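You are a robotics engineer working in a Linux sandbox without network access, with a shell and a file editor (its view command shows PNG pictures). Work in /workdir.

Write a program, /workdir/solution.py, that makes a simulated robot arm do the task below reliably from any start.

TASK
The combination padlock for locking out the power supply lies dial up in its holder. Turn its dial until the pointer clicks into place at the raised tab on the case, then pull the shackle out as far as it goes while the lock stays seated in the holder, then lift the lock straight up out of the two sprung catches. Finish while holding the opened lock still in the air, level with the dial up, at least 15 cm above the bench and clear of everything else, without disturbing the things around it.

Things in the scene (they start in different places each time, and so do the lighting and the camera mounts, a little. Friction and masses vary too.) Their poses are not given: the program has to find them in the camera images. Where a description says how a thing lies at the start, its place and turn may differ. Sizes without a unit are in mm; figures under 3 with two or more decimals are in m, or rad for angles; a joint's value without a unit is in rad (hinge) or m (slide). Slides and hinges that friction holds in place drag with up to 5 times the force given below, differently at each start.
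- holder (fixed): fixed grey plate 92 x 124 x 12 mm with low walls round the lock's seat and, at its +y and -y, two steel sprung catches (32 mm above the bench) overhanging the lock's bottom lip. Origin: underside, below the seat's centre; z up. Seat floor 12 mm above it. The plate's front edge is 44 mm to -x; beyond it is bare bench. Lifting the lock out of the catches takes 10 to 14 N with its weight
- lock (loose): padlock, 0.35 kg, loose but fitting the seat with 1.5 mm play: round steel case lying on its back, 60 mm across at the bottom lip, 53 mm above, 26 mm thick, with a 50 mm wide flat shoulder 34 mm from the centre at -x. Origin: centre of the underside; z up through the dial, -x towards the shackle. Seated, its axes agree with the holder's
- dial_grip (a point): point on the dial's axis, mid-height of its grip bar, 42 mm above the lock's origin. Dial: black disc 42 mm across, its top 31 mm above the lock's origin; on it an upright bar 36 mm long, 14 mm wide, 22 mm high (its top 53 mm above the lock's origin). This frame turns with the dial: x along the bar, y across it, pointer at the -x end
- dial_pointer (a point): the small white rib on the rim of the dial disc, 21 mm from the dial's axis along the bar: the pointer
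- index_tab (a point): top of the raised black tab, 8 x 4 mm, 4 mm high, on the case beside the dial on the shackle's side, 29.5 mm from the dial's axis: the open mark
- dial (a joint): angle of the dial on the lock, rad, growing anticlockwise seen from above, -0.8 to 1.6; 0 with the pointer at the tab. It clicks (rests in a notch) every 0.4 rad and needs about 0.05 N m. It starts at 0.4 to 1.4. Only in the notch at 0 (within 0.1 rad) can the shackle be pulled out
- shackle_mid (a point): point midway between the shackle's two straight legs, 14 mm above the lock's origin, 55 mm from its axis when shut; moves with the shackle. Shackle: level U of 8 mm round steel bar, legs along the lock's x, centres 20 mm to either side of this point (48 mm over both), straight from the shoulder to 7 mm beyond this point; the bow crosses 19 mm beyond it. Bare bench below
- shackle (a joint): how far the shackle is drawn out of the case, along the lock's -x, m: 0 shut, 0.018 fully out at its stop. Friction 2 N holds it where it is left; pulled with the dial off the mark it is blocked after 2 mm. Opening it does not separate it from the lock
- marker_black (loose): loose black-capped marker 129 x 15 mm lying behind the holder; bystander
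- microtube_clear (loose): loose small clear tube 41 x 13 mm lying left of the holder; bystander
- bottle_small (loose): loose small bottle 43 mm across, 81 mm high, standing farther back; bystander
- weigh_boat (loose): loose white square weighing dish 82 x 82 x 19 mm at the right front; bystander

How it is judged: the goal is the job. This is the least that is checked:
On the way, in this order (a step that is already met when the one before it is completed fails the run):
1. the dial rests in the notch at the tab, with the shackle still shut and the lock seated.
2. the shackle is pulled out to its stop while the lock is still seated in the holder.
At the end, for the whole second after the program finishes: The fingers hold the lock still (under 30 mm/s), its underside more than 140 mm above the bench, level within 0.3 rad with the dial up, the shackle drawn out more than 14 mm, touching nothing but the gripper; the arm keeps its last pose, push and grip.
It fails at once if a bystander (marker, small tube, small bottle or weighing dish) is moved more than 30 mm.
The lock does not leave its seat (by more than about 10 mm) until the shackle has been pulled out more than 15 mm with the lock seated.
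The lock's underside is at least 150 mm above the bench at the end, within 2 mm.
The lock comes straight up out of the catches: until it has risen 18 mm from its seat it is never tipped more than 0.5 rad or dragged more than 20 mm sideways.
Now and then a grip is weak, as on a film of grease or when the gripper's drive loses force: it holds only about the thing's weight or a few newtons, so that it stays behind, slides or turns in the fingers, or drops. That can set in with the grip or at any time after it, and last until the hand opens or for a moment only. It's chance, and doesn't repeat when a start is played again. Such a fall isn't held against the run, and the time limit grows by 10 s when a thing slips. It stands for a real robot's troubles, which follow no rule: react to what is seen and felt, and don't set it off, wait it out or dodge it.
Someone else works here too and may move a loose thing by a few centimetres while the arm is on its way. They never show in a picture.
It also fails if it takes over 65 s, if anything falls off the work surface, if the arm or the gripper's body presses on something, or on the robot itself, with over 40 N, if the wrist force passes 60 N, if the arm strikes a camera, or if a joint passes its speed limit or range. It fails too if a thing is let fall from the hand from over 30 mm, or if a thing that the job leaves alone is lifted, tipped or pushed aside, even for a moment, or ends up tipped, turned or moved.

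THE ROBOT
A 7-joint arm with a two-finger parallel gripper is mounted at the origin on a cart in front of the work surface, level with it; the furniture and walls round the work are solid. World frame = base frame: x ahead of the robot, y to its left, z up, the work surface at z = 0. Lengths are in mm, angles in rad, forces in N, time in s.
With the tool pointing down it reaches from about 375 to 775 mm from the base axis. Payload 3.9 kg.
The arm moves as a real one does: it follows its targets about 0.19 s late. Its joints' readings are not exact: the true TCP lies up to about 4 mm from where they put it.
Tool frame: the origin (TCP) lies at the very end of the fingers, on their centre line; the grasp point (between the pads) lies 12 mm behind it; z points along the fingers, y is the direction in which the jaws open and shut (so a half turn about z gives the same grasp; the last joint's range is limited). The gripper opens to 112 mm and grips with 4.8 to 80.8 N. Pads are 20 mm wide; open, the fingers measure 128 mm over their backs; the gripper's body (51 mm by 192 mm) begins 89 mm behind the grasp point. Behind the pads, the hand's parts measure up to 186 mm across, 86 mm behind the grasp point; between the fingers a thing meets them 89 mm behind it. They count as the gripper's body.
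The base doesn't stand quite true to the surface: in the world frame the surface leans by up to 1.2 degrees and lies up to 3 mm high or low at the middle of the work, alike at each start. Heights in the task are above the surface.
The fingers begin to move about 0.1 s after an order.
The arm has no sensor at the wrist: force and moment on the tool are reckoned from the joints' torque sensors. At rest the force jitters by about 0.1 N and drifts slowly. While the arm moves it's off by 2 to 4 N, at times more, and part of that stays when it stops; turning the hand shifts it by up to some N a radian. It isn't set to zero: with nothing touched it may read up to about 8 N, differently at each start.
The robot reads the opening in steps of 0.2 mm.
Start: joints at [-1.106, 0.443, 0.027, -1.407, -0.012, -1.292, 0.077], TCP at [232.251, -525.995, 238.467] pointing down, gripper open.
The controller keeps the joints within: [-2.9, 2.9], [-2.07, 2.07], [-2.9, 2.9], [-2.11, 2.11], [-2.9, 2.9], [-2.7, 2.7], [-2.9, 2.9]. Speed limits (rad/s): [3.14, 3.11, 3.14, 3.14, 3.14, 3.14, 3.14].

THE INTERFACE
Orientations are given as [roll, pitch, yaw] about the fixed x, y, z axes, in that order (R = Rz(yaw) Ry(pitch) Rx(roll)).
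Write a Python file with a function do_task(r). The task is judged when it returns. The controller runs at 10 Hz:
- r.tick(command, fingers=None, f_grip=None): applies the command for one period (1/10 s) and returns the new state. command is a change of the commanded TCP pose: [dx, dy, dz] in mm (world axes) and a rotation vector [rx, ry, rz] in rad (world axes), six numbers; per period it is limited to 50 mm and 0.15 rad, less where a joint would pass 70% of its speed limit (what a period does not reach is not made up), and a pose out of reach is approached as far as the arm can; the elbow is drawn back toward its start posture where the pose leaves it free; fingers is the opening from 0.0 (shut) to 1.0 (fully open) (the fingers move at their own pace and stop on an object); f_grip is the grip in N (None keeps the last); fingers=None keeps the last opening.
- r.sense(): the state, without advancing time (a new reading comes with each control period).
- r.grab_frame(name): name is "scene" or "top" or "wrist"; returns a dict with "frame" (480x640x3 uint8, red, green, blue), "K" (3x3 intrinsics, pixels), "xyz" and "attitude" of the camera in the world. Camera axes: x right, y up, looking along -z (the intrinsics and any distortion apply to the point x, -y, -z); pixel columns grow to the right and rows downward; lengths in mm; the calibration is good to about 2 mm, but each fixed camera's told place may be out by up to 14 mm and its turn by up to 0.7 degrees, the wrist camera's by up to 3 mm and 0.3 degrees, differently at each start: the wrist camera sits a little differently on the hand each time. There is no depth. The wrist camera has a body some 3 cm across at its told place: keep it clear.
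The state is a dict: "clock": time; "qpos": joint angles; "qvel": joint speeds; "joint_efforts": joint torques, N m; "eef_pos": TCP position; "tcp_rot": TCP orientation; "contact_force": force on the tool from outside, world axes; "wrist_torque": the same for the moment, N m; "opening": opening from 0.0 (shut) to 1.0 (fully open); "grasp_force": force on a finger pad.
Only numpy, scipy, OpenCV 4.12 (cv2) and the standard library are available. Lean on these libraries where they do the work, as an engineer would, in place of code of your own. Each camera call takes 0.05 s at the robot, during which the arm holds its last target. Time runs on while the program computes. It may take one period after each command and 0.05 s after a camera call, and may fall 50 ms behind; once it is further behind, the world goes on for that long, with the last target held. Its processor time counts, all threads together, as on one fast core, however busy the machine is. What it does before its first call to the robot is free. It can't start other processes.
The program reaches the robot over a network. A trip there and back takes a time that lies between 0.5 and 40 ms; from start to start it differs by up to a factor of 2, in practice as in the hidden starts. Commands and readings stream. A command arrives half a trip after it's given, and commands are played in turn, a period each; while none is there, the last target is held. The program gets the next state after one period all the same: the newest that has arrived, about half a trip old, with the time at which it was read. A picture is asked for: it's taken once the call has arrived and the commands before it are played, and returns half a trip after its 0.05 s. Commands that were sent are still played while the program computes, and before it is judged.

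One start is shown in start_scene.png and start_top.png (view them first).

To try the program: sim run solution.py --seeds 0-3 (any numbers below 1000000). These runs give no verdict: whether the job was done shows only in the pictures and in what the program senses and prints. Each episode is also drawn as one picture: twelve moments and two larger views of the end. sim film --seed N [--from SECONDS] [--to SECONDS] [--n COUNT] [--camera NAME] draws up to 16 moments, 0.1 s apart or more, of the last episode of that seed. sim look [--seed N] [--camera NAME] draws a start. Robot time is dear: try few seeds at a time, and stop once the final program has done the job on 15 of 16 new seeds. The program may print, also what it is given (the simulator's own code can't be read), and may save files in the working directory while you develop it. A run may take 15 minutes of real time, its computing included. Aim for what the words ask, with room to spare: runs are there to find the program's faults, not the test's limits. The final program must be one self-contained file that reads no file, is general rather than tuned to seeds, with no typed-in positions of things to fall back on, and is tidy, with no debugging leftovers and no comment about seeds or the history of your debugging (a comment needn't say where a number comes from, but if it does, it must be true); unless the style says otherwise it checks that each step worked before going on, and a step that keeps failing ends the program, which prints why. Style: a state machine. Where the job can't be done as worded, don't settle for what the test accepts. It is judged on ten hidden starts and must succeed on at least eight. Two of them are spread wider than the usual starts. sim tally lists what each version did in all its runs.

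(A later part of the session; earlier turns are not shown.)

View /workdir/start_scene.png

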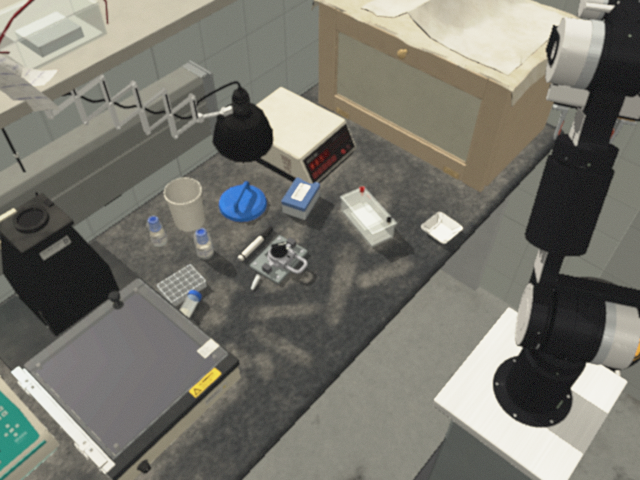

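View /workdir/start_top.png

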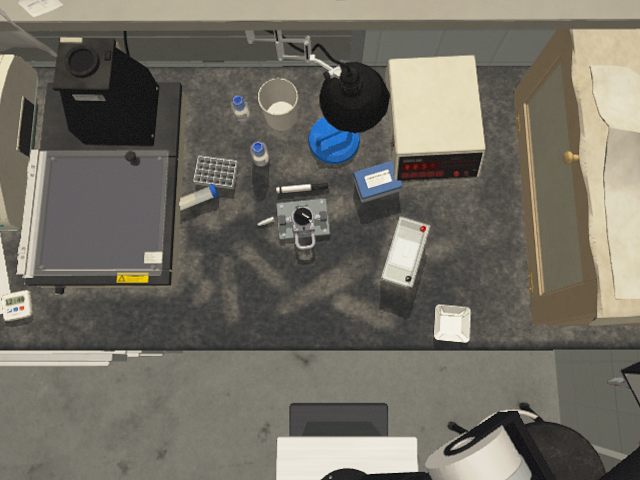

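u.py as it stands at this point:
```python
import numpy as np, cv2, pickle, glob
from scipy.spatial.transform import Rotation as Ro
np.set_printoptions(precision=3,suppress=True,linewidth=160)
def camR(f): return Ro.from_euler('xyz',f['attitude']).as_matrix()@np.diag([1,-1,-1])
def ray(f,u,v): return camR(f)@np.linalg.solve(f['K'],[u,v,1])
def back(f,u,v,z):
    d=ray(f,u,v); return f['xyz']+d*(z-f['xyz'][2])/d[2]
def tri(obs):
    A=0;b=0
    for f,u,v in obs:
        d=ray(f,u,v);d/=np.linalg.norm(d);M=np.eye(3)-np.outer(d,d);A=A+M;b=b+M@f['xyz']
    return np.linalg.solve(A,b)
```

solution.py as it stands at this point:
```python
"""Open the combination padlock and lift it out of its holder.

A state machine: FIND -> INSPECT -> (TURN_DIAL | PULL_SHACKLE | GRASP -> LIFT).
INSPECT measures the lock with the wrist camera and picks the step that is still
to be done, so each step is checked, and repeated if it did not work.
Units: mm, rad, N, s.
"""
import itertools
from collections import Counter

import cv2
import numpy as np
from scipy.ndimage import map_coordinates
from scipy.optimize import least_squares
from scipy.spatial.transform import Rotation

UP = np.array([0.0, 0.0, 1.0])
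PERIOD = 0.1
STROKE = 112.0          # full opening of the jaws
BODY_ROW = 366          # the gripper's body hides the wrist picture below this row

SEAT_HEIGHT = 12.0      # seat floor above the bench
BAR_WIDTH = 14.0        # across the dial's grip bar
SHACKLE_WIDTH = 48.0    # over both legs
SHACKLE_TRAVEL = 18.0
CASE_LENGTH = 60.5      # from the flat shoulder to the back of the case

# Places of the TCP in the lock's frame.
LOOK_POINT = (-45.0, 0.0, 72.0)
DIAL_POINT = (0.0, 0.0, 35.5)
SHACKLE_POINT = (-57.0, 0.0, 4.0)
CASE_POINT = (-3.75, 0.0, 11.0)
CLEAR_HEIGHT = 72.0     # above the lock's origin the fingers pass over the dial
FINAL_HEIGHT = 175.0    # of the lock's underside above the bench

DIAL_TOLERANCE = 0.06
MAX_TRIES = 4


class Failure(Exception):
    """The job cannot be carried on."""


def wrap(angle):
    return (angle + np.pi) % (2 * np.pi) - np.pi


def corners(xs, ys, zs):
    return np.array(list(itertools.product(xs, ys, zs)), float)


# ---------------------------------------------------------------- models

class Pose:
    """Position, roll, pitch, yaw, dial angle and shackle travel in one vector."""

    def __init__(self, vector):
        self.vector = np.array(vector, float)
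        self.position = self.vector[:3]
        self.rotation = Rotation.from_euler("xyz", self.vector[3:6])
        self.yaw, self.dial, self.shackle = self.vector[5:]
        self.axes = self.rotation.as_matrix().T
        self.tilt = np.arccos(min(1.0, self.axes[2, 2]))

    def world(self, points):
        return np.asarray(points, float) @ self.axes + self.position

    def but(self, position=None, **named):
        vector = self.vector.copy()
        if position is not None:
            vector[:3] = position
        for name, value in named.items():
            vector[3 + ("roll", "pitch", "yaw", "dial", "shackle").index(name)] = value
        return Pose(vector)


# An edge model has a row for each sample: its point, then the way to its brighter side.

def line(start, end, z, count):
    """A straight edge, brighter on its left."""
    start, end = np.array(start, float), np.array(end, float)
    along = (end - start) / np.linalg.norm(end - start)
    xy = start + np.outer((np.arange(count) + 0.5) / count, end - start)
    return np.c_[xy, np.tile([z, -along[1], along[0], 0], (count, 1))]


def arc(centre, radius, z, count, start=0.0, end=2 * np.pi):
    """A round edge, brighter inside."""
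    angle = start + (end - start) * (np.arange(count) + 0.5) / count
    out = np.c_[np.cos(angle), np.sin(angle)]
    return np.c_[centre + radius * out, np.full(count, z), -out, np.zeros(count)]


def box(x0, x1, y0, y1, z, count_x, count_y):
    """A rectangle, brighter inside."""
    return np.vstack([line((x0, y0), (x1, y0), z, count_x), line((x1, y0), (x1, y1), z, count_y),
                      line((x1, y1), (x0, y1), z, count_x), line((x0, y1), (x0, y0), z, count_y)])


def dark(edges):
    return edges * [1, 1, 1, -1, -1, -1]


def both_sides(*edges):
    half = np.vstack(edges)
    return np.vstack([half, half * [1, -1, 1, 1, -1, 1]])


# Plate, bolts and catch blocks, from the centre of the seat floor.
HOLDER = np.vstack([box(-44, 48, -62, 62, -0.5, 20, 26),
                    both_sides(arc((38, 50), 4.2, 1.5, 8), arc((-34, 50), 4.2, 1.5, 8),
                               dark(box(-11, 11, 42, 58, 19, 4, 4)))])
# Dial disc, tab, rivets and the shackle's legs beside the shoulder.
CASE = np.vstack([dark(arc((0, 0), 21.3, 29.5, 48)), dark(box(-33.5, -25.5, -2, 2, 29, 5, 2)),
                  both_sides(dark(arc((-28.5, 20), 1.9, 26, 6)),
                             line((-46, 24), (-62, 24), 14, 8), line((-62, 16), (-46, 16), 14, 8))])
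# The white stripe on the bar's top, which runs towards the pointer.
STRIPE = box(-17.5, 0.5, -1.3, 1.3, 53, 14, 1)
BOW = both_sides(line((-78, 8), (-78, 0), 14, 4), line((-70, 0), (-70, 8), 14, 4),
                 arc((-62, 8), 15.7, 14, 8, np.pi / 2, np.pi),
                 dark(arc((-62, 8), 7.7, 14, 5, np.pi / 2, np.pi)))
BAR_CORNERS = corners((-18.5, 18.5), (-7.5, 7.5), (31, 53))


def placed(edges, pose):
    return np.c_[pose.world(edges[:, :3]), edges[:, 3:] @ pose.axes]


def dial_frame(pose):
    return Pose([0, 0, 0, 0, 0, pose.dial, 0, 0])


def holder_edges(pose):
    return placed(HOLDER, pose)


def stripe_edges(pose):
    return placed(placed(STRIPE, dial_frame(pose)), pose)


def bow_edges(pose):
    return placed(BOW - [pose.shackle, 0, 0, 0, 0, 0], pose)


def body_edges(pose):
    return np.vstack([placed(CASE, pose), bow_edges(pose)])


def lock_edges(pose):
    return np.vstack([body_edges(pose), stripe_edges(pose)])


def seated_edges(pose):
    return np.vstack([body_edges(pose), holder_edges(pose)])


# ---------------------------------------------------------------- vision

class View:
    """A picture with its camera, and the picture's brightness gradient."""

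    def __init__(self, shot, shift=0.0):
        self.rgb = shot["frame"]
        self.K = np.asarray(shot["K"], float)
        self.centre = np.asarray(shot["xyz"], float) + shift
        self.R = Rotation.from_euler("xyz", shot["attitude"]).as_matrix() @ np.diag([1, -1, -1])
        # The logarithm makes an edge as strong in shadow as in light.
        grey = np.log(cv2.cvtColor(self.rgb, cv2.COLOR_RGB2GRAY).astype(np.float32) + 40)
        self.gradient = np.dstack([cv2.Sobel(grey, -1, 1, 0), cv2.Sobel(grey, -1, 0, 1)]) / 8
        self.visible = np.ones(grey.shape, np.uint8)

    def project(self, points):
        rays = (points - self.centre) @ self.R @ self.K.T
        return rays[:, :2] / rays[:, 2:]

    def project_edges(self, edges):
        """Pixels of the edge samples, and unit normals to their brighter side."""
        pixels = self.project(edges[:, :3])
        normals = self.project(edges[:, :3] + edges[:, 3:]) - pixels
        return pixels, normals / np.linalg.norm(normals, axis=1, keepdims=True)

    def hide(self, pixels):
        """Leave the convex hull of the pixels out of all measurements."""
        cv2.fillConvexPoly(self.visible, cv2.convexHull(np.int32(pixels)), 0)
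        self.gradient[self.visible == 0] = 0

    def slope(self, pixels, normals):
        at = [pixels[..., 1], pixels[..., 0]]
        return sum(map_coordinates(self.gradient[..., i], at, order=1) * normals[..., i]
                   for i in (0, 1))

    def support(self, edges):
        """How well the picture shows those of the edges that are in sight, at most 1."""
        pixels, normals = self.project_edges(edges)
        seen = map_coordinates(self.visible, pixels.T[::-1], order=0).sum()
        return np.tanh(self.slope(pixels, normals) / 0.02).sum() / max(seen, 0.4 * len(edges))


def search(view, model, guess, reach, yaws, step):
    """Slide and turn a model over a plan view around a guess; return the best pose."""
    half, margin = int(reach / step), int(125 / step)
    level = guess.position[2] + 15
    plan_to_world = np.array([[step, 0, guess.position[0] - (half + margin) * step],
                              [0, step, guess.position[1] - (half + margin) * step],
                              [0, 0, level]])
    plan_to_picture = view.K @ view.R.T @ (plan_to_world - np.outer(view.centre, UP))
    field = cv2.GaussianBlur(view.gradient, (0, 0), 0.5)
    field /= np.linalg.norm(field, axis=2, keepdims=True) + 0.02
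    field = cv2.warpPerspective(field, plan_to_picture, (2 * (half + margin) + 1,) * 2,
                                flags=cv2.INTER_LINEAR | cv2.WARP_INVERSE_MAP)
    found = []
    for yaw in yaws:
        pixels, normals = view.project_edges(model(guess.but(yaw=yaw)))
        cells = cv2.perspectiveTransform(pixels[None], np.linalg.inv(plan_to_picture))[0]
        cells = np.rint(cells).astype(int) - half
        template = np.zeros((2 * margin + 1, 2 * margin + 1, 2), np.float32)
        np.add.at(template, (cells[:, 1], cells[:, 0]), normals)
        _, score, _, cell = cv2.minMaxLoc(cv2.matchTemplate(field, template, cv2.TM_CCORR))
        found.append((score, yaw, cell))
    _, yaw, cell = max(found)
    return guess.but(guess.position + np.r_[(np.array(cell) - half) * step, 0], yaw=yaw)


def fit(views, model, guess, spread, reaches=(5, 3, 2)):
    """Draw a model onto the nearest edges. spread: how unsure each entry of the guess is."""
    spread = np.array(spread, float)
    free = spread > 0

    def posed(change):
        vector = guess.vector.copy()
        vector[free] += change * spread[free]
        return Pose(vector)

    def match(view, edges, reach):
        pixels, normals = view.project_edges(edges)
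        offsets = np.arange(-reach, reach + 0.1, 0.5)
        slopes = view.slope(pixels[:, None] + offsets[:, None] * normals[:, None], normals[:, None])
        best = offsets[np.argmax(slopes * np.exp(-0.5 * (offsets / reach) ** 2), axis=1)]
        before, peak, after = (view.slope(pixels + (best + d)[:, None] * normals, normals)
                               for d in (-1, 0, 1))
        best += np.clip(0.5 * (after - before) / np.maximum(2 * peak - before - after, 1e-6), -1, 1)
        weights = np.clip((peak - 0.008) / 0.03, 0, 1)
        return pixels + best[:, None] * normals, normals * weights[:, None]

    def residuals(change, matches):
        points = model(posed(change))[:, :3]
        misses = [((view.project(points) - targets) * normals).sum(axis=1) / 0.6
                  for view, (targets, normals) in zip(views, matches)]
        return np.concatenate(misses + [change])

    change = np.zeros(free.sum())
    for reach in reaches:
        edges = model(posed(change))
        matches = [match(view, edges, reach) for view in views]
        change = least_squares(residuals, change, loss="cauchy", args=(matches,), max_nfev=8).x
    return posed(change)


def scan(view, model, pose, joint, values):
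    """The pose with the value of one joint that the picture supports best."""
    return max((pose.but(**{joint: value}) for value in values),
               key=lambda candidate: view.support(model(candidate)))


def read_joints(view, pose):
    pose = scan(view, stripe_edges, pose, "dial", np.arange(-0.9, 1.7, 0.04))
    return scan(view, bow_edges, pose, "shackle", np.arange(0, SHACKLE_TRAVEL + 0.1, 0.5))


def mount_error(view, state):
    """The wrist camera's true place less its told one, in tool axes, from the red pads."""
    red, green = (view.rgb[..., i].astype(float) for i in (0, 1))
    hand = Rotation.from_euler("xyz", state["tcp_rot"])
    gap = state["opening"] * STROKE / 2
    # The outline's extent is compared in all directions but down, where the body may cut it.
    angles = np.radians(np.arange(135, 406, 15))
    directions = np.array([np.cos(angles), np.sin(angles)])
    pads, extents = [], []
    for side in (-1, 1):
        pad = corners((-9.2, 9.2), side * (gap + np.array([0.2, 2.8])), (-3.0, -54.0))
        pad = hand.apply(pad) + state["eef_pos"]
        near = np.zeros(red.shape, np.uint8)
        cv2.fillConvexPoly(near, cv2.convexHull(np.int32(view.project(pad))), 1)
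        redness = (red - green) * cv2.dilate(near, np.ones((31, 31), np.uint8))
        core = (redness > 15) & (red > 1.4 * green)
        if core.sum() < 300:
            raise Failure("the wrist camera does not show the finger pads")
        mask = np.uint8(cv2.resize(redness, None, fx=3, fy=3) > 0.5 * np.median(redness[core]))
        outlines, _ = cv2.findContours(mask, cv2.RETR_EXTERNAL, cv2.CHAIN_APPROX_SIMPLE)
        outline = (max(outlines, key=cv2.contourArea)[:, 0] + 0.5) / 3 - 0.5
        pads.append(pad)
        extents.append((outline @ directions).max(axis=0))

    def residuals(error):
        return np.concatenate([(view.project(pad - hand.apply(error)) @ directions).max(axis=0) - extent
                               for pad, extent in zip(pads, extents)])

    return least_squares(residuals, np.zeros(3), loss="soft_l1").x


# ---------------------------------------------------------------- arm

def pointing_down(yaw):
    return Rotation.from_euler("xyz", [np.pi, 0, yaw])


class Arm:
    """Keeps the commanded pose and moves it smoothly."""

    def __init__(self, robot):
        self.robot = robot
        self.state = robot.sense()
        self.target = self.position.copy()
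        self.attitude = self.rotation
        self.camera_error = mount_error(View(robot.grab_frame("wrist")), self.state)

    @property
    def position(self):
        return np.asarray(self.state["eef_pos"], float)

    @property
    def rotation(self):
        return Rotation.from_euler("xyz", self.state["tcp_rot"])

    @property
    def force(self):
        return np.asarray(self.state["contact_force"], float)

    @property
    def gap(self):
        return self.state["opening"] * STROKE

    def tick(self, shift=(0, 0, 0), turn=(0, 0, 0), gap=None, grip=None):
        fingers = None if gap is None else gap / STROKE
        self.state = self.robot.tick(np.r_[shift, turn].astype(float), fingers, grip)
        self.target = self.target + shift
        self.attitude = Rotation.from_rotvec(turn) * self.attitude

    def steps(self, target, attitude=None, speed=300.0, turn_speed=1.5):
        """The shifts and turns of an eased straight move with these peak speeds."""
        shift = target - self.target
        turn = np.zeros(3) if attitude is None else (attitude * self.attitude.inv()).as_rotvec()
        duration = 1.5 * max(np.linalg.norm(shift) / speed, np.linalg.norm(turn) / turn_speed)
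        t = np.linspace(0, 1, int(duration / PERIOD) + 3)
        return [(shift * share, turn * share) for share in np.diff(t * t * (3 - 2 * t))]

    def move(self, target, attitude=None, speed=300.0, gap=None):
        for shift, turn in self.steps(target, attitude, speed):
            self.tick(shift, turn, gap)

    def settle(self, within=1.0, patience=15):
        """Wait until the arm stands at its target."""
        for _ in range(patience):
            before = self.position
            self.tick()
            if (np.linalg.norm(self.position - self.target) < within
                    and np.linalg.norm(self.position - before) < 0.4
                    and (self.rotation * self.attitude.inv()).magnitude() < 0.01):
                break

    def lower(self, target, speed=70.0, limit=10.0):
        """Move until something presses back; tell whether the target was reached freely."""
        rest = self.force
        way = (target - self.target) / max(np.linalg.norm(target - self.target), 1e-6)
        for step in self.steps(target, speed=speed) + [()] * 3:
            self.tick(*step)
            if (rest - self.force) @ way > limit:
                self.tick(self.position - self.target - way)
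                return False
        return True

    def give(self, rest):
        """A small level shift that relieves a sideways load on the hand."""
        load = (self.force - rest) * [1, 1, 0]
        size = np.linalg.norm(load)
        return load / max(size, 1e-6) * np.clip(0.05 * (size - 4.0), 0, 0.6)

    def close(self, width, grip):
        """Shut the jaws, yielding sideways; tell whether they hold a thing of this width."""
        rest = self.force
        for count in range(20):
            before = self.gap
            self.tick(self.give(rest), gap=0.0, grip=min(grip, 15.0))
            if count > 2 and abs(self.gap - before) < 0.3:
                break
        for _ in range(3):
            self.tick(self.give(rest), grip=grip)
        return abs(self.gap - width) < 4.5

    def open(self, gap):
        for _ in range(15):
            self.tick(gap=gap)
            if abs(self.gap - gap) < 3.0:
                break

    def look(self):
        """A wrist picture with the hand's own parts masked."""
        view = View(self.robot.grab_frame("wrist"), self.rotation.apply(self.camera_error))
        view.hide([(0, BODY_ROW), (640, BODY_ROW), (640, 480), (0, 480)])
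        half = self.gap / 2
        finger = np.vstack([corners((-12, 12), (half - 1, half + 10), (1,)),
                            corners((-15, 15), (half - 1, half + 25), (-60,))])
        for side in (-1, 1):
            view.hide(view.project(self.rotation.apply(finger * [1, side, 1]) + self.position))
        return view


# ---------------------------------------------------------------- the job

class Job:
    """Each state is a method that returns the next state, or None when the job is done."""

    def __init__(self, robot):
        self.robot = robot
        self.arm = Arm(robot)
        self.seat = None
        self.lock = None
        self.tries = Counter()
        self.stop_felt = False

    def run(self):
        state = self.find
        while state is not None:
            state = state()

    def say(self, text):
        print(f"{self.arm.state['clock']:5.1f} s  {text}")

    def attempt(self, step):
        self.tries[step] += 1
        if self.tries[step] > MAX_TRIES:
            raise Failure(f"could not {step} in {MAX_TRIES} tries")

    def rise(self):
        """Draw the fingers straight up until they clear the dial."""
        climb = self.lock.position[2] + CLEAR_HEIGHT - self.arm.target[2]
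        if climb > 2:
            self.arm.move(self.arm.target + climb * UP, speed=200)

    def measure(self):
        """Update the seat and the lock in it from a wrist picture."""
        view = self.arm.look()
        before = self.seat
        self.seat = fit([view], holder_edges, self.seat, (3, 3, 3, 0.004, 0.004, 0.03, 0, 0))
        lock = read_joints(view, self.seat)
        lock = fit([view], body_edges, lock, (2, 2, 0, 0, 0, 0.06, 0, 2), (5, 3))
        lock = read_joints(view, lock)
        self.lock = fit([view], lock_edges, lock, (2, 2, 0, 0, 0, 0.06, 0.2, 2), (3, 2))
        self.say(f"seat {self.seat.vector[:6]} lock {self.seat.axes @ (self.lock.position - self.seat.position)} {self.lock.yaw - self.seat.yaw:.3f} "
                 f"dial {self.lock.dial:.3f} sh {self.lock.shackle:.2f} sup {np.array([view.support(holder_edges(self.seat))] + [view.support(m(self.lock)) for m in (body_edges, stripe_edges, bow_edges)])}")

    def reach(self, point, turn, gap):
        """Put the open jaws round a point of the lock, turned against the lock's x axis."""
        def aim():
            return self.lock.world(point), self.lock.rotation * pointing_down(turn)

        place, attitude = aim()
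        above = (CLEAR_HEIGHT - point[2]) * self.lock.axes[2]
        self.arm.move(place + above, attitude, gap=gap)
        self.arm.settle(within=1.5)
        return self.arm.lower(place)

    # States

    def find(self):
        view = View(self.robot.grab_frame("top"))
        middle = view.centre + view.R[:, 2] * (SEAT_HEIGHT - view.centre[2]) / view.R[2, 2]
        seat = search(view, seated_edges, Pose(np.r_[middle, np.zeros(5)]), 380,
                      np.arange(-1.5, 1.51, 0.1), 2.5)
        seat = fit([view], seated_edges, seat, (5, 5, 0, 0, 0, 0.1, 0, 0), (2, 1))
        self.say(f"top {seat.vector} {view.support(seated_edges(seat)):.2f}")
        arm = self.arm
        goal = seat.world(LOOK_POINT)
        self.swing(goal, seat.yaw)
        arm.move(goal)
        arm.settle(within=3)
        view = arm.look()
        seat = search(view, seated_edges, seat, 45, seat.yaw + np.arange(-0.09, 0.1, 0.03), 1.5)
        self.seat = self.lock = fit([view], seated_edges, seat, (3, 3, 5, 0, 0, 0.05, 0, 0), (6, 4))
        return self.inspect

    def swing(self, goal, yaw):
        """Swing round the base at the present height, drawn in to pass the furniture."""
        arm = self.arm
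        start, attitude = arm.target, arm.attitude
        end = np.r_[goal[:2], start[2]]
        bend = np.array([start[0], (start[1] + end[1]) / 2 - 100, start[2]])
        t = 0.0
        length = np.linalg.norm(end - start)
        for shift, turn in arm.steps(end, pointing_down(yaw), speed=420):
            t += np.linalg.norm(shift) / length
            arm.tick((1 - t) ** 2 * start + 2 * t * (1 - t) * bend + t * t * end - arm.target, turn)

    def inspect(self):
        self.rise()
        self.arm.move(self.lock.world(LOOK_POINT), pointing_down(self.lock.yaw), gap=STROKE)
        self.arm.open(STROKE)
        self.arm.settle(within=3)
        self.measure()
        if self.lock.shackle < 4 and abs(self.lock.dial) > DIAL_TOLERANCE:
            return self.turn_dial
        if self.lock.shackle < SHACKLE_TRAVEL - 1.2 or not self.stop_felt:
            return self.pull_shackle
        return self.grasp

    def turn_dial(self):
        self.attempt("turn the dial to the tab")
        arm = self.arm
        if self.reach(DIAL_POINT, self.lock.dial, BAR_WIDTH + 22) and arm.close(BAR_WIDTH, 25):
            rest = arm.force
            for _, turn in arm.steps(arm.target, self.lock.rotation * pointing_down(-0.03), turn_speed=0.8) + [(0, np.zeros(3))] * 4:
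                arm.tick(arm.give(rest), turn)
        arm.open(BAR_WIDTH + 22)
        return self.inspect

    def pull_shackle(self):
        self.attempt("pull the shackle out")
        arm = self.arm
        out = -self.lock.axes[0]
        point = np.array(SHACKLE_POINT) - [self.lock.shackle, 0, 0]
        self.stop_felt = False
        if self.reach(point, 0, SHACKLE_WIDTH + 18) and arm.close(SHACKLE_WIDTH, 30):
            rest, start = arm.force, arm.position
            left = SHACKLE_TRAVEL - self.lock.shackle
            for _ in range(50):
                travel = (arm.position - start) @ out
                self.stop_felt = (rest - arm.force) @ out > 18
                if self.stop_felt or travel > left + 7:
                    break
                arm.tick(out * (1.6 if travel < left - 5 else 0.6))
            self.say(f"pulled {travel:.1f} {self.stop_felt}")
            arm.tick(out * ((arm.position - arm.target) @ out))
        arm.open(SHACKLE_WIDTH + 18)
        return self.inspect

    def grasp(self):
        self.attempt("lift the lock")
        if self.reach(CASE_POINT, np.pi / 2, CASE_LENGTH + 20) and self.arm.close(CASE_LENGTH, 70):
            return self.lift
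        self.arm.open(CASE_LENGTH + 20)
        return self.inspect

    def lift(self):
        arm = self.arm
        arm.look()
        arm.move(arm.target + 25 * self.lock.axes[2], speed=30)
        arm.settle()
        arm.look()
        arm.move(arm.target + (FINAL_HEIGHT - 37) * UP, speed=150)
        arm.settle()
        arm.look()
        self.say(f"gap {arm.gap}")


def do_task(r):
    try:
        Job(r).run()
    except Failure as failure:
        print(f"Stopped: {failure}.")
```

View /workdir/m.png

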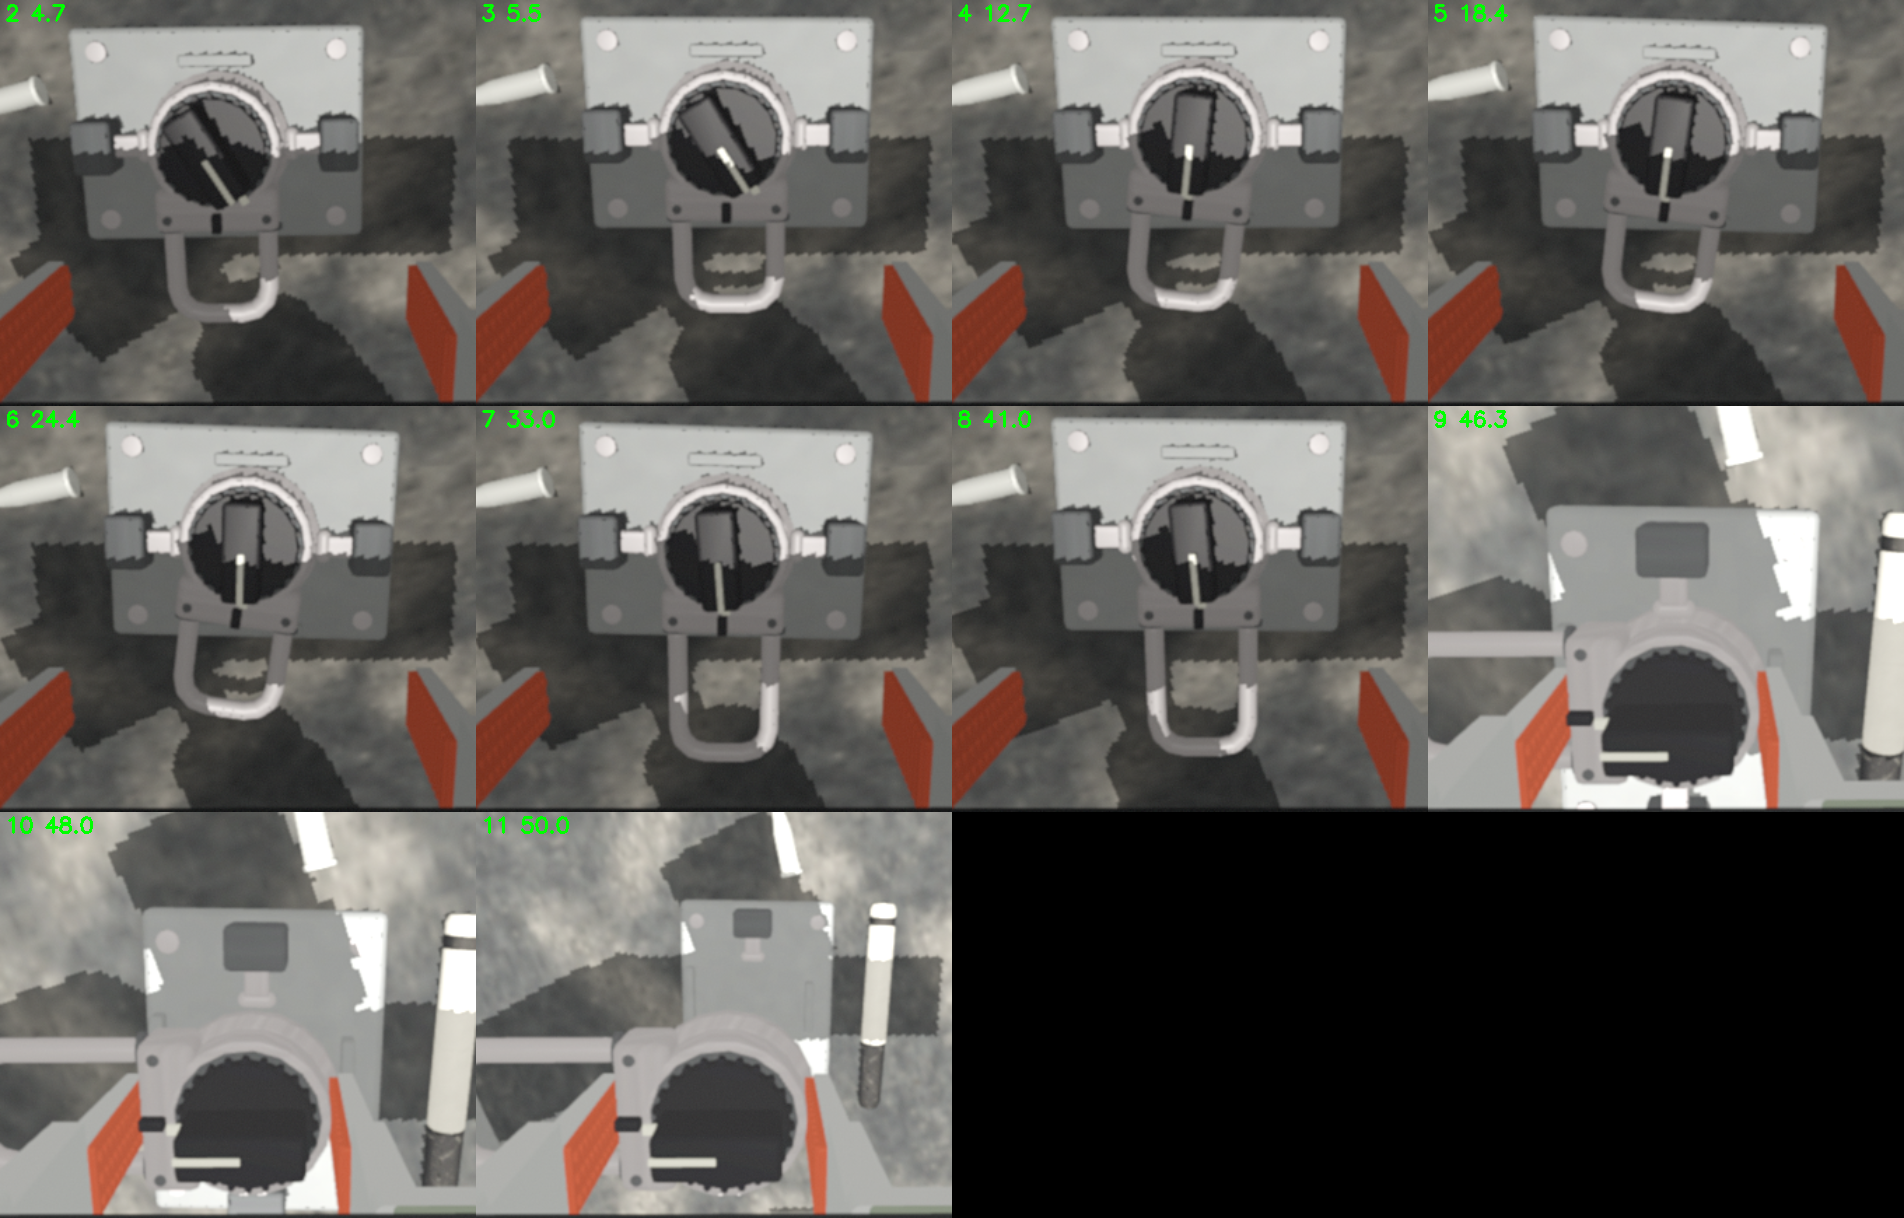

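```bash
cd /workdir; cat solution.py > dev.py; cat >> dev.py <<'E'
def do_task(r):
    j=Job(r);j.find();j.inspect();a=j.arm
    print('cam',a.camera_error)
    for name,p in (('bar',(0,0,59)),('rearwall',(40,0,18)),('plate',(30,-33,7))):
        j.reach(p,0 if name!='rearwall' else np.pi/2,0);a.settle();rest=a.force
        for i in range(40):
            a.tick(-.6*UP)
            if a.force[2]-rest[2]>5:break
        print(name,j.seat.axes@(a.position-j.seat.position));j.rise()
        if name=='rearwall':break
    for y,p in ((1.57,(0,-40,72)),(0,(-45,0,160)),(-1.3,(-10,40,72))):
        a.move(j.seat.world(p),pointing_down(j.seat.yaw+y),gap=112);a.settle();a.look()
E
cat wrap.txt >> dev.py; sim run dev.py --seeds 0-2 | grep -v drawn
```

```text
seed 0: ran (26.02 s, 0.17 s of it while the program computed)
  peaks (forces smoothed over 0.04 s; joint_speed as a share of its limit): {'wrist_N': 6.87, 'joint_speed': 0.42}
  printed:
      0.0 s  top [619.37  125.873  12.      0.      0.     -0.203   0.      0.   ] 0.92
      6.4 s  seat [611.103 130.478  14.235   0.015   0.002  -0.177] lock [-0.348  0.148 -0.003] 0.005 dial 1.212 sh 0.86 sup [0.732 0.985 0.975 0.999]
    cam [ 0.669 -1.206  0.249]
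    bar [ 0.158 -0.076 54.769]
    rearwall [39.801 -0.07  11.66 ]
    log 35421
seed 1: ran (24.37 s, 0.2 s of it while the program computed)
  peaks (forces smoothed over 0.04 s; joint_speed as a share of its limit): {'wrist_N': 12.55, 'joint_speed': 0.41}
  printed:
      0.0 s  top [456.924 246.965  12.      0.      0.      0.698   0.      0.   ] 0.90
      6.1 s  seat [465.714 233.045  13.986   0.002   0.001   0.713] lock [-0.634 -0.044 -0.   ] 0.003 dial 0.811 sh 0.85 sup [0.705 0.973 0.967 1.   ]
    cam [ 0.127  1.612 -0.073]
    bar [-2.042 -0.148 56.034]
    rearwall [39.205 -0.278 13.226]
    log 34326
seed 2: ran (25.47 s, 0.18 s of it while the program computed)
  peaks (forces smoothed over 0.04 s; joint_speed as a share of its limit): {'wrist_N': 8.3, 'joint_speed': 0.41}
  printed:
      0.0 s  top [634.68  140.63   12.      0.      0.     -0.017   0.      0.   ] 0.88
      6.2 s  seat [621.685 139.899  13.842   0.013  -0.001   0.002] lock [-0.679  0.007  0.   ] -0.003 dial 0.389 sh 0.92 sup [0.803 0.973 0.97  1.   ]
    cam [ 1.019 -0.912 -0.922]
    bar [-0.453 -0.341 55.349]
    rearwall [39.371 -0.531 12.217]
    log 38089
3 run
```

```bash
cd /workdir; cat > o.py <<'E'
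from u import *
import solution as S
from solution import *
class Fake:
    def __init__(s,f): s.f=f
    def sense(s): return s.f['s']
    def grab_frame(s,n): return s.f
def load(k):
    T,F=pickle.load(open('d/r%s.pkl'%k,'rb'));r=Fake(F[0]);a=Arm(r);V=[]
    for f in F:
        r.f=f;a.state=f['s'];V.append(a.look() if f['name']=='wrist' else View(f))
    return F,V
def draw(v,E,k=4,c=None,h=120):
    im=cv2.resize(v.rgb[...,::-1],None,fx=k,fy=k,interpolation=cv2.INTER_CUBIC);p=v.project(E[:,:3])
    im[cv2.resize(v.visible,None,fx=k,fy=k)==0]//=2
    for q in (p+.5)*k-.5: cv2.circle(im,(int(round(q[0])),int(round(q[1]))),1,(0,255,0),-1)
    c=(p.min(0)+p.max(0))/2*k
    return cv2.getRectSubPix(im,(2*h*k,2*h*k),tuple(map(float,c)))
E
cat > t2.py <<'E'
from o import *
ims=[];st={}
for k,g in ((35421,[611.1,130.5,14.2,.015,.002,-.177,0,0]),(34326,[465.7,233,14,0,0,.713,0,0]),(38089,[621.7,139.9,13.8,.013,0,0,0,0])):
    F,V=load(k);V=V[3:]
    for v in V: print(fit([v],holder_edges,Pose(g),(3,3,5,.02,.02,.03,0,0)).vector)
    s=fit(V,holder_edges,Pose(g),(3,3,5,.02,.02,.03,0,0));print('all',s.vector)
    m=lambda p:placed(HOLDER*[1+p.dial,1+p.dial,1,1,1,1],p)
    print('scale',fit(V,m,Pose(g),(3,3,5,.02,.02,.03,.05,0)).vector)
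    l=read_joints(V[0],s);l=fit(V,lock_edges,l,(2,2,3,0,0,.05,.1,2));print('lock',l.vector)
    l=s.but(dial=l.dial)
    parts=dict(plate=HOLDER[:92],bolts=HOLDER[np.r_[92:108,124:140]],blk=HOLDER[np.r_[108:124,140:156]],disc=CASE[:48],tab=CASE[48:62],riv=CASE[np.r_[62:68,84:90]],bow=BOW,stripe=placed(STRIPE,dial_frame(l)))
    for n,E in parts.items():
        c=E[:,:3].mean(0)
        m=lambda p:placed(np.c_[E[:,:3]+p.dial*E[:,3:],E[:,3:]],p)
        q=fit(V,m,s,(3,3,5,0,0,0,2,0));st.setdefault(n,[]).append(np.r_[s.axes@(q.position-s.position),q.dial])
    if k!=34326: ims.append(np.hstack([draw(v,np.vstack([holder_edges(s),lock_edges(l)])) for v in V[:2]]))
for n in st: print(n,np.round(st[n],1).tolist())
cv2.imwrite('m.png',np.vstack(ims))
E
python3 t2.py
```

View /workdir/m.png

```text
[611.127 130.442  14.176   0.018   0.008  -0.178   0.      0.   ]
[610.587 129.339  14.093   0.013   0.01   -0.179   0.      0.   ]
[610.852 131.013  14.154   0.016   0.019  -0.177   0.      0.   ]
[611.751 130.259  14.268   0.021   0.001  -0.178   0.      0.   ]
all [611.116 130.46   14.577   0.014   0.013  -0.177   0.      0.   ]
scale [611.393 129.859  19.279   0.021   0.006  -0.178  -0.018   0.   ]
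lock [609.942 129.924  18.511   0.014   0.013  -0.17    1.155  -0.696]
[465.746 233.018  13.861   0.007   0.003   0.713   0.      0.   ]
[466.621 232.214  14.504   0.004   0.002   0.713   0.      0.   ]
[465.408 233.165  13.543   0.007   0.023   0.713   0.      0.   ]
[466.167 234.017  13.829   0.019  -0.01    0.713   0.      0.   ]
all [465.915 233.298  15.383  -0.003   0.003   0.714   0.      0.   ]
scale [466.451 233.131  20.276   0.008  -0.001   0.713  -0.022   0.   ]
lock [466.795 233.021  20.265  -0.003   0.003   0.71    0.788  -0.899]
[621.677 139.866  13.776   0.017  -0.002   0.002   0.      0.   ]
[621.959 139.501  13.884   0.015   0.      0.003   0.      0.   ]
[621.426 139.917  13.883   0.018   0.002   0.003   0.      0.   ]
[621.631 140.364  13.783   0.021   0.001   0.003   0.      0.   ]
all [621.697 139.869  13.895   0.018  -0.001   0.002   0.      0.   ]
scale [621.838 139.845  16.06    0.017   0.      0.002  -0.008   0.   ]
lock [621.541 139.598  18.497   0.018  -0.001  -0.003   0.376  -0.295]
plate [[0.3, -0.4, 4.1, 0.9], [0.3, -0.3, 4.8, 1.2], [0.2, -0.0, 2.0, 0.5]]
bolts [[0.2, -0.1, 2.2, 0.1], [0.1, -0.4, 2.9, 0.1], [0.0, 0.1, 2.6, 0.2]]
blk [[0.0, -0.5, -0.9, 0.4], [-0.1, -0.3, -0.8, 0.4], [0.1, -0.2, -1.3, 0.3]]
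disc [[-1.4, -1.0, 0.8, 0.8], [0.1, -1.1, 1.7, 0.8], [-0.4, -0.2, -0.0, 0.9]]
tab [[-0.9, -0.7, 5.3, -0.3], [0.5, -1.0, 3.8, -0.1], [-0.1, -0.1, 3.0, -0.2]]
riv [[-1.1, -1.0, 4.2, -0.3], [0.3, -0.9, 4.3, -0.3], [-0.3, -0.1, 3.2, -0.4]]
bow [[-0.2, -1.1, 4.2, -0.3], [1.5, -0.6, 5.4, -0.3], [-0.4, 0.2, 2.9, -0.1]]
stripe [[-1.5, -1.1, -3.4, -0.2], [-0.4, -1.6, 5.2, -0.2], [-0.6, -0.3, 4.9, -0.3]]
```

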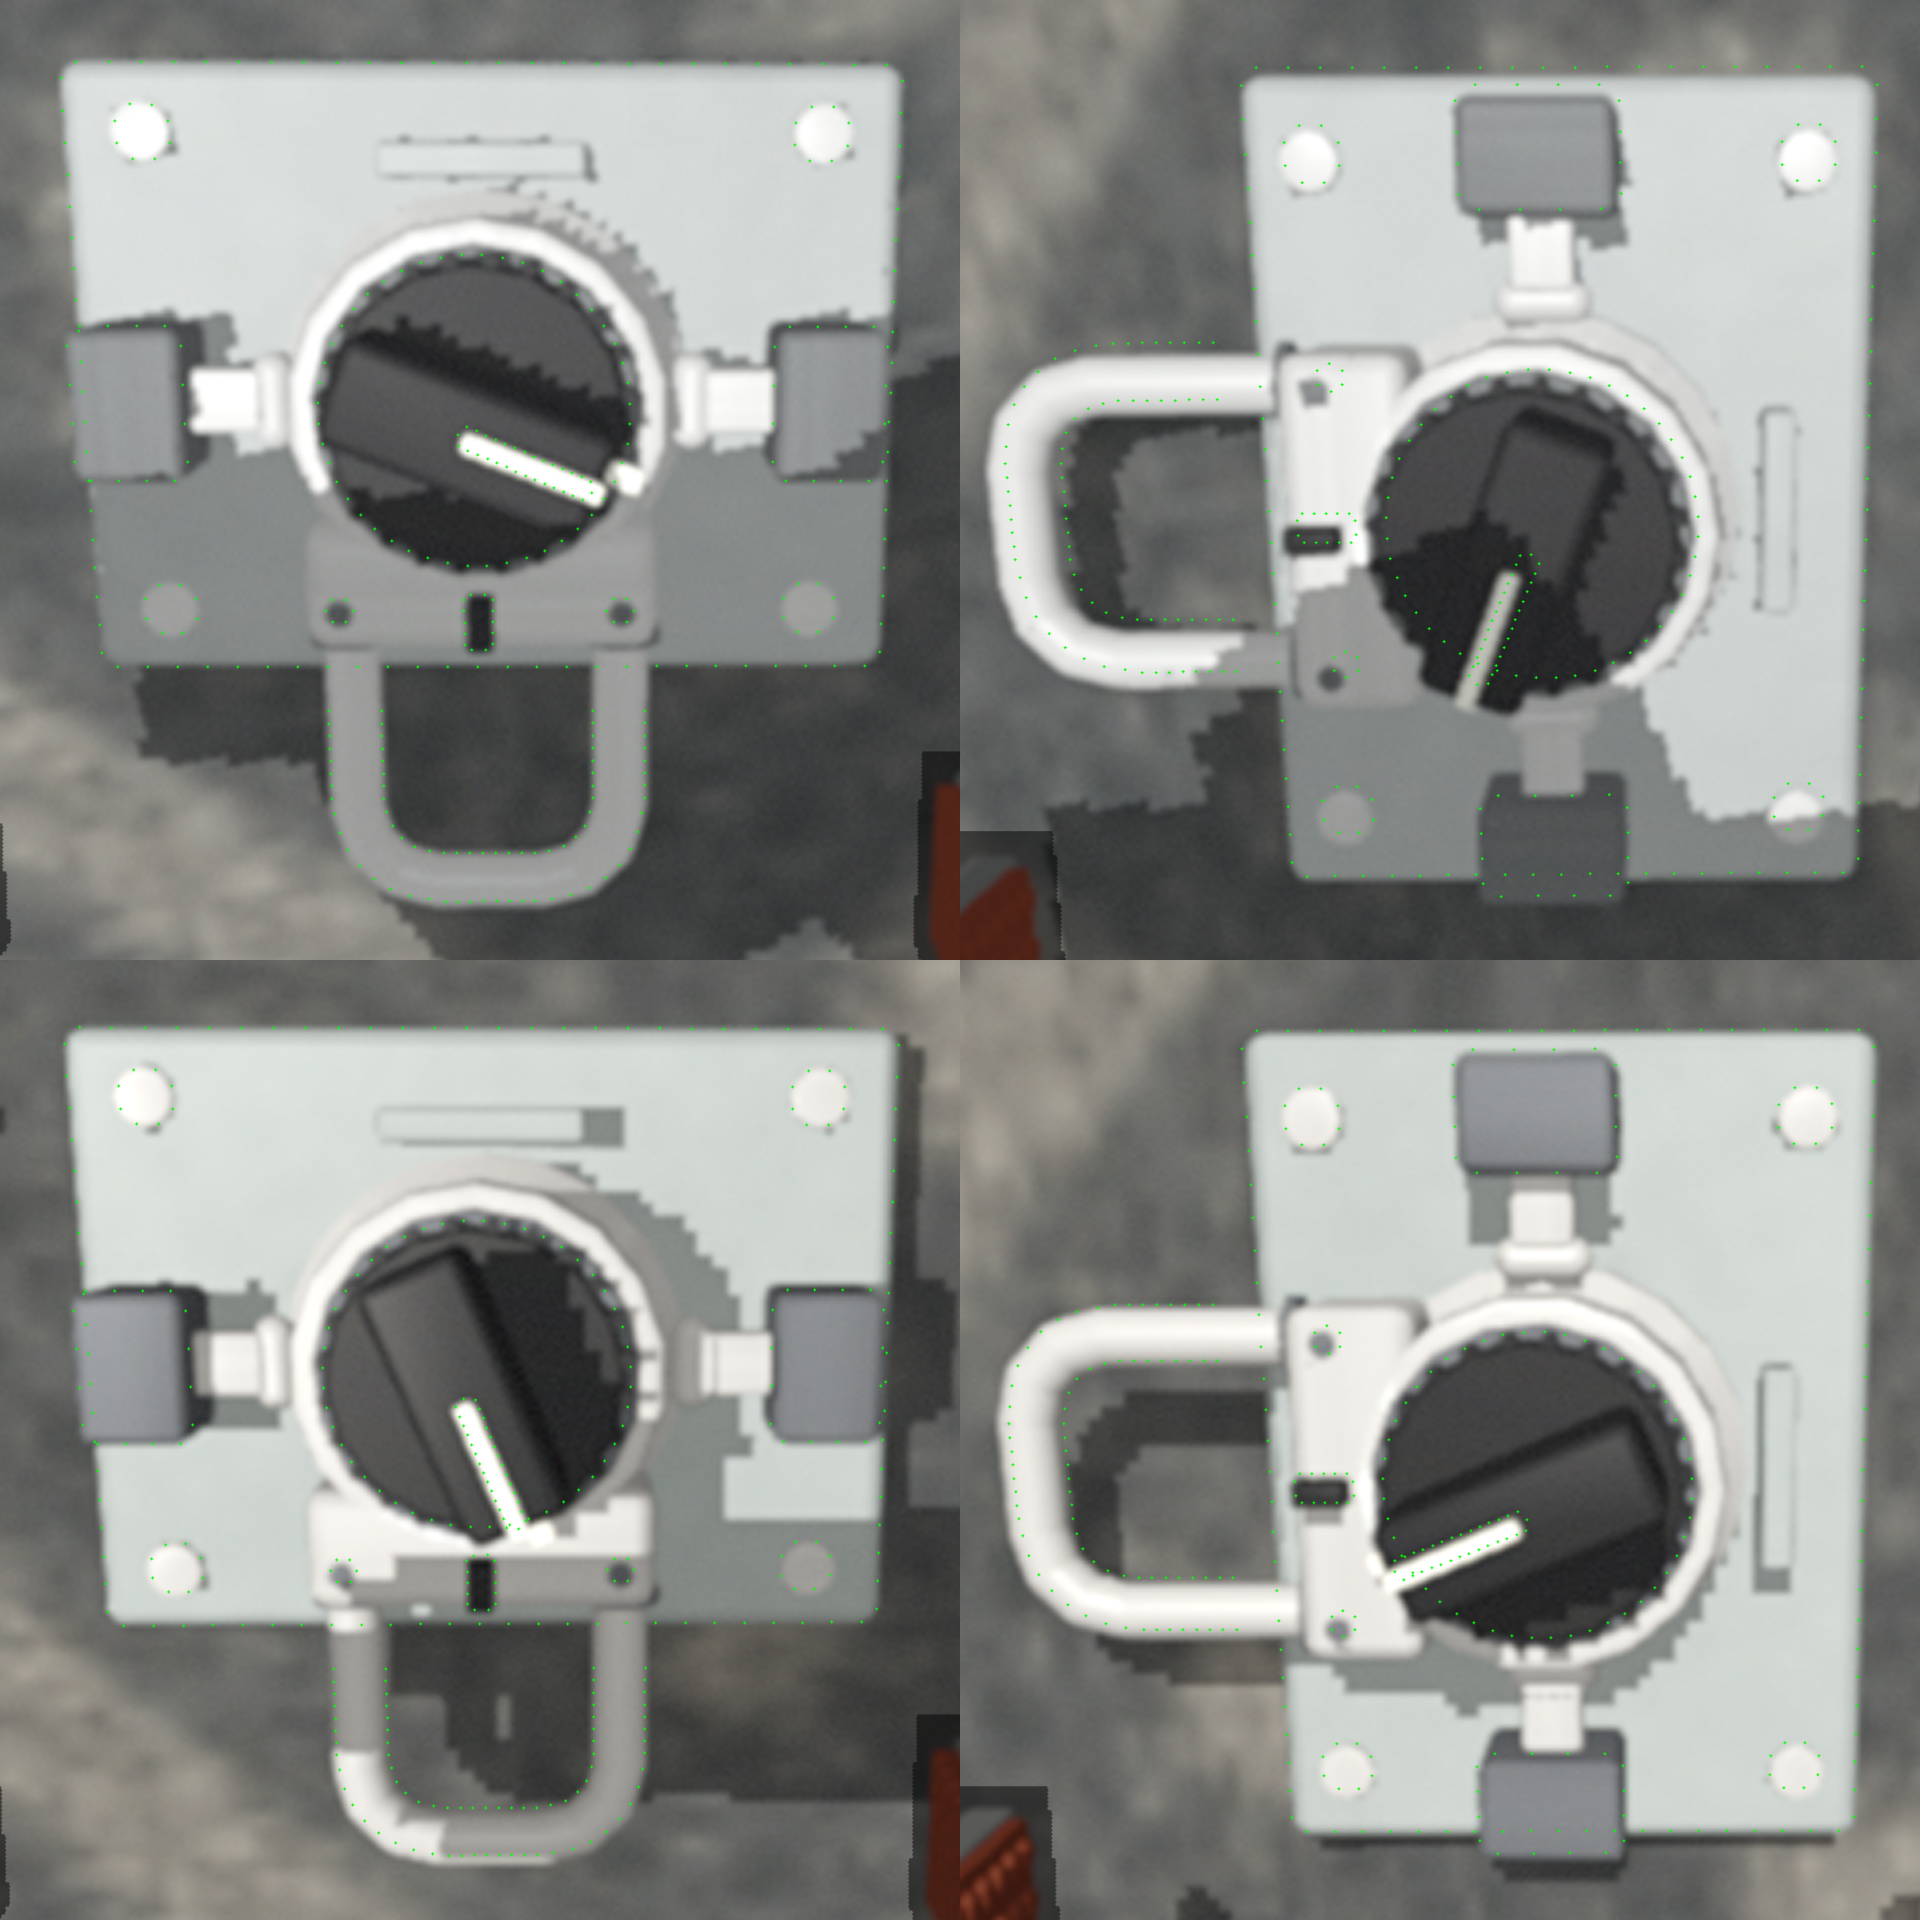

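```bash
cd /workdir; cat > ed.py <<'E'
s=open('solution.py').read()
def rep(a,b):
    global s
    assert s.count(a)==1,(s.count(a),a); s=s.replace(a,b)
def between(a,b,new):
    global s
    i=s.index(a);j=s.index(b,i);s=s[:i]+new+s[j:]
def save(): open('solution.py','w').write(s)
E
cat > e1.py <<'E'
from ed import *
rep("box(-44, 48, -62, 62, -0.5, 20, 26)","box(-43.5, 47.5, -61.4, 61.4, -0.5, 20, 26)")
rep("arc((38, 50), 4.2, 1.5, 8), arc((-34, 50), 4.2, 1.5, 8)","arc((38, 49.8), 4.1, 1, 8), arc((-34, 49.8), 4.1, 1, 8)")
rep("box(-11, 11, 42, 58, 19, 4, 4)","box(-11.2, 11.2, 41.8, 58.2, 16, 4, 4)")
rep("21.3, 29.5, 48)), dark(box(-33.5, -25.5, -2, 2, 29, 5, 2))","21.7, 28.5, 48)), dark(box(-33.3, -25.7, -1.8, 1.8, 29.5, 5, 2))")
rep("(-28.5, 20), 1.9, 26, 6","(-28.5, 20), 1.7, 26.5, 6")
rep("-1.3, 1.3, 53","-1.5, 1.5, 53.3")
rep("(-3.75, 0.0, 11.0)","(-3.75, 0.0, 13.0)")
rep("(-57.0, 0.0, 4.0)","(-58.0, 0.0, 4.0)")
rep("CASE_LENGTH = 60.5 ","SEAT_TWIST = 0.11       # how far the lock can turn in its seat either way\nCASE_LENGTH = 60.5 ")
between("    def measure(self)","        self.say(f\"seat",'''    def measure(self):
        """Update the seat and the lock in it from a wrist picture."""
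        view = self.arm.look()
        self.seat = fit([view], holder_edges, self.seat, (3, 3, 3, 0, 0, 0.03, 0, 0))
        lock = search(view, case_edges, self.seat, 5, self.seat.yaw + np.linspace(-0.28, 0.28, 15), 1.0)
        lock = fit([view], case_edges, lock, (2, 2, 0, 0, 0, 0.06, 0, 0), (3, 2))
        self.lock = read_joints(view, lock)
''')
rep('''def body_edges(pose):
    return np.vstack([placed(CASE, pose),''','''def case_edges(pose):
    return placed(CASE, pose)


def body_edges(pose):
    return np.vstack([case_edges(pose),''')
between("def read_joints","def mount_error",'''def read_joints(view, pose):
    """The pose with the dial's angle and the shackle's travel as the picture shows them."""
    stripe = scan(view, stripe_edges, pose, "dial", np.arange(-0.9, 1.7, 0.04))
    stripe = fit([view], stripe_edges, stripe, (1, 1, 0, 0, 0, 0, 0.2, 0), (3, 2))
    bow = scan(view, bow_edges, pose, "shackle", np.arange(-1, SHACKLE_TRAVEL + 1.1, 0.25))
    return bow.but(dial=stripe.dial)


''')
rep("self.seat = self.lock = fit([view], seated_edges, seat, (3, 3, 5, 0, 0, 0.05, 0, 0), (6, 4))",
    "self.seat = self.lock = fit([view], seated_edges, seat, (3, 3, 5, 0.005, 0.005, 0.05, 0, 0), (6, 4, 2))")
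rep("self.lock.rotation * pointing_down(-0.03)","self.seat.rotation * pointing_down(-SEAT_TWIST - 0.02)")
rep("""            arm.tick(out * ((arm.position - arm.target) @ out))
""","""            arm.tick(out * ((arm.position - arm.target) @ out))
            arm.tick()
""")
rep("CASE_POINT, np.pi / 2, CASE_LENGTH + 20","CASE_POINT, np.pi / 2, CASE_LENGTH + 18")
save()
E
python3 e1.py; python3 t2.py | grep -A1 -E "^\[6|^\[4" | head -0; cat solution.py wrap.txt > dev.py; sim run dev.py --seeds 4-9 | grep -v drawn
```

```text
seed 4: ran (32.05 s, 0.4 s of it while the program computed)
  peaks (forces smoothed over 0.04 s; joint_speed as a share of its limit): {'wrist_N': 18.11, 'joint_speed': 0.41}
  printed:
      0.0 s  top [545.68   69.793  12.      0.      0.     -0.428   0.      0.   ] 0.92
      5.8 s  seat [558.2    69.962  14.625   0.019   0.01   -0.399] lock [-0.031  0.236 -0.005] 0.002 dial 0.645 sh 0.75 sup [0.789 0.986 0.988 1.   ]
     13.4 s  seat [558.105  70.158  14.668   0.019   0.01   -0.398] lock [ 1.358  0.75  -0.001] -0.148 dial 0.008 sh 0.25 sup [0.798 0.967 0.943 1.   ]
     19.2 s  pulled 18.9 True
     21.8 s  seat [558.182  70.147  14.489   0.019   0.01   -0.398] lock [1.509 0.563 0.004] -0.129 dial -0.000 sh 18.50 sup [0.793 0.968 0.99  1.   ]
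     30.6 s  gap 59.670722569134696
    log 33632
seed 5: ran (32.12 s, 0.35 s of it while the program computed)
  peaks (forces smoothed over 0.04 s; joint_speed as a share of its limit): {'wrist_N': 20.1, 'joint_speed': 0.42}
  printed:
      0.0 s  top [461.079 178.413  12.      0.      0.     -0.156   0.      0.   ] 0.94
      6.2 s  seat [461.336 182.533  15.717   0.019   0.017  -0.136] lock [-0.512  0.169 -0.012] 0.004 dial 0.402 sh 0.25 sup [0.826 0.974 0.973 1.   ]
     13.4 s  seat [461.25  182.748  15.564   0.019   0.017  -0.136] lock [ 1.129 -0.232  0.023] -0.151 dial 0.005 sh 0.25 sup [0.793 0.963 0.965 1.   ]
     19.4 s  pulled 19.2 True
     21.8 s  seat [461.21  182.684  16.061   0.019   0.017  -0.134] lock [1.377 0.549 0.012] -0.126 dial 0.004 sh 18.25 sup [0.847 0.968 0.975 1.   ]
     30.7 s  gap 59.670722569134696
    log 36863
seed 6: ran (32.07 s, 0.35 s of it while the program computed)
  peaks (forces smoothed over 0.04 s; joint_speed as a share of its limit): {'wrist_N': 18.25, 'joint_speed': 0.4}
  printed:
      0.0 s  top [467.591  84.853  12.      0.      0.     -0.019   0.      0.   ] 0.94
      5.5 s  seat [469.229  92.553  14.352   0.02    0.013  -0.009] lock [-0.211 -0.259  0.003] -0.008 dial 0.809 sh 0.00 sup [0.827 0.986 0.987 1.   ]
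     13.5 s  seat [469.134  92.791  14.288   0.02    0.013  -0.009] lock [1.412 0.348 0.011] -0.151 dial 0.013 sh 0.00 sup [0.812 0.944 0.947 1.   ]
     19.5 s  pulled 19.0 True
     21.8 s  seat [469.118  92.958  14.198   0.02    0.013  -0.008] lock [1.314 0.24  0.012] -0.150 dial 0.008 sh 18.00 sup [0.833 0.96  0.948 1.   ]
     30.7 s  gap 59.670722569134696
    log 37502
seed 7: ran (36.28 s, 0.35 s of it while the program computed)
  peaks (forces smoothed over 0.04 s; joint_speed as a share of its limit): {'wrist_N': 17.5, 'joint_speed': 0.39}
  printed:
      0.0 s  top [596.402 197.71   12.      0.      0.     -0.229   0.      0.   ] 0.94
      7.0 s  seat [593.253 200.418  16.782   0.017   0.015  -0.217] lock [-0.221  0.005 -0.003] -0.001 dial 1.200 sh 1.00 sup [0.844 0.94  1.    1.   ]
     16.9 s  seat [593.169 200.637  16.592   0.017   0.015  -0.217] lock [1.373 0.404 0.014] -0.155 dial 0.015 sh 0.00 sup [0.843 0.929 0.935 1.   ]
     23.7 s  pulled 18.9 True
     25.9 s  seat [593.234 200.618  16.642   0.017   0.015  -0.217] lock [1.359 0.226 0.017] -0.124 dial 0.002 sh 18.25 sup [0.871 0.931 0.961 1.   ]
     34.9 s  gap 59.670722569134696
    log 34212
seed 8: ran (32.62 s, 0.29 s of it while the program computed)
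  peaks (forces smoothed over 0.04 s; joint_speed as a share of its limit): {'wrist_N': 18.91, 'joint_speed': 0.4}
  printed:
      0.0 s  top [563.546 189.357  12.      0.      0.      0.278   0.      0.   ] 0.92
      5.7 s  seat [561.893 198.753  16.002   0.013   0.005   0.293] lock [-0.057 -0.032  0.   ] -0.003 dial 0.798 sh 0.50 sup [0.807 0.986 0.999 1.   ]
     13.8 s  seat [561.766 199.036  15.803   0.013   0.005   0.294] lock [ 1.425 -0.215  0.009] -0.162 dial 0.011 sh 0.25 sup [0.795 0.955 0.941 1.   ]
     20.2 s  pulled 19.0 True
     22.4 s  seat [561.757 199.038  15.918   0.013   0.005   0.293] lock [1.297 0.429 0.   ] -0.137 dial 0.005 sh 18.50 sup [0.857 0.962 0.968 1.   ]
     31.2 s  gap 59.670722569134696
    log 36838
seed 9: ran (33.77 s, 0.35 s of it while the program computed)
  peaks (forces smoothed over 0.04 s; joint_speed as a share of its limit): {'wrist_N': 18.8, 'joint_speed': 0.39}
  printed:
      0.0 s  top [633.43   94.438  12.      0.      0.      0.435   0.      0.   ] 0.88
      6.0 s  seat [619.315  93.242  14.541   0.01   -0.003   0.454] lock [-0.429  0.145 -0.   ] 0.003 dial 1.199 sh 0.00 sup [0.821 0.974 0.993 1.   ]
     15.1 s  seat [619.233  93.51   14.108   0.01   -0.003   0.454] lock [ 0.643  0.518 -0.007] -0.134 dial 0.007 sh -0.25 sup [0.776 0.948 0.994 1.   ]
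     21.4 s  pulled 19.0 True
     23.6 s  seat [619.301  93.325  14.503   0.01   -0.003   0.453] lock [ 0.781  0.53  -0.008] -0.128 dial 0.005 sh 18.00 sup [0.826 0.959 0.988 1.   ]
     32.4 s  gap 59.670722569134696
    log 37097
6 run
```

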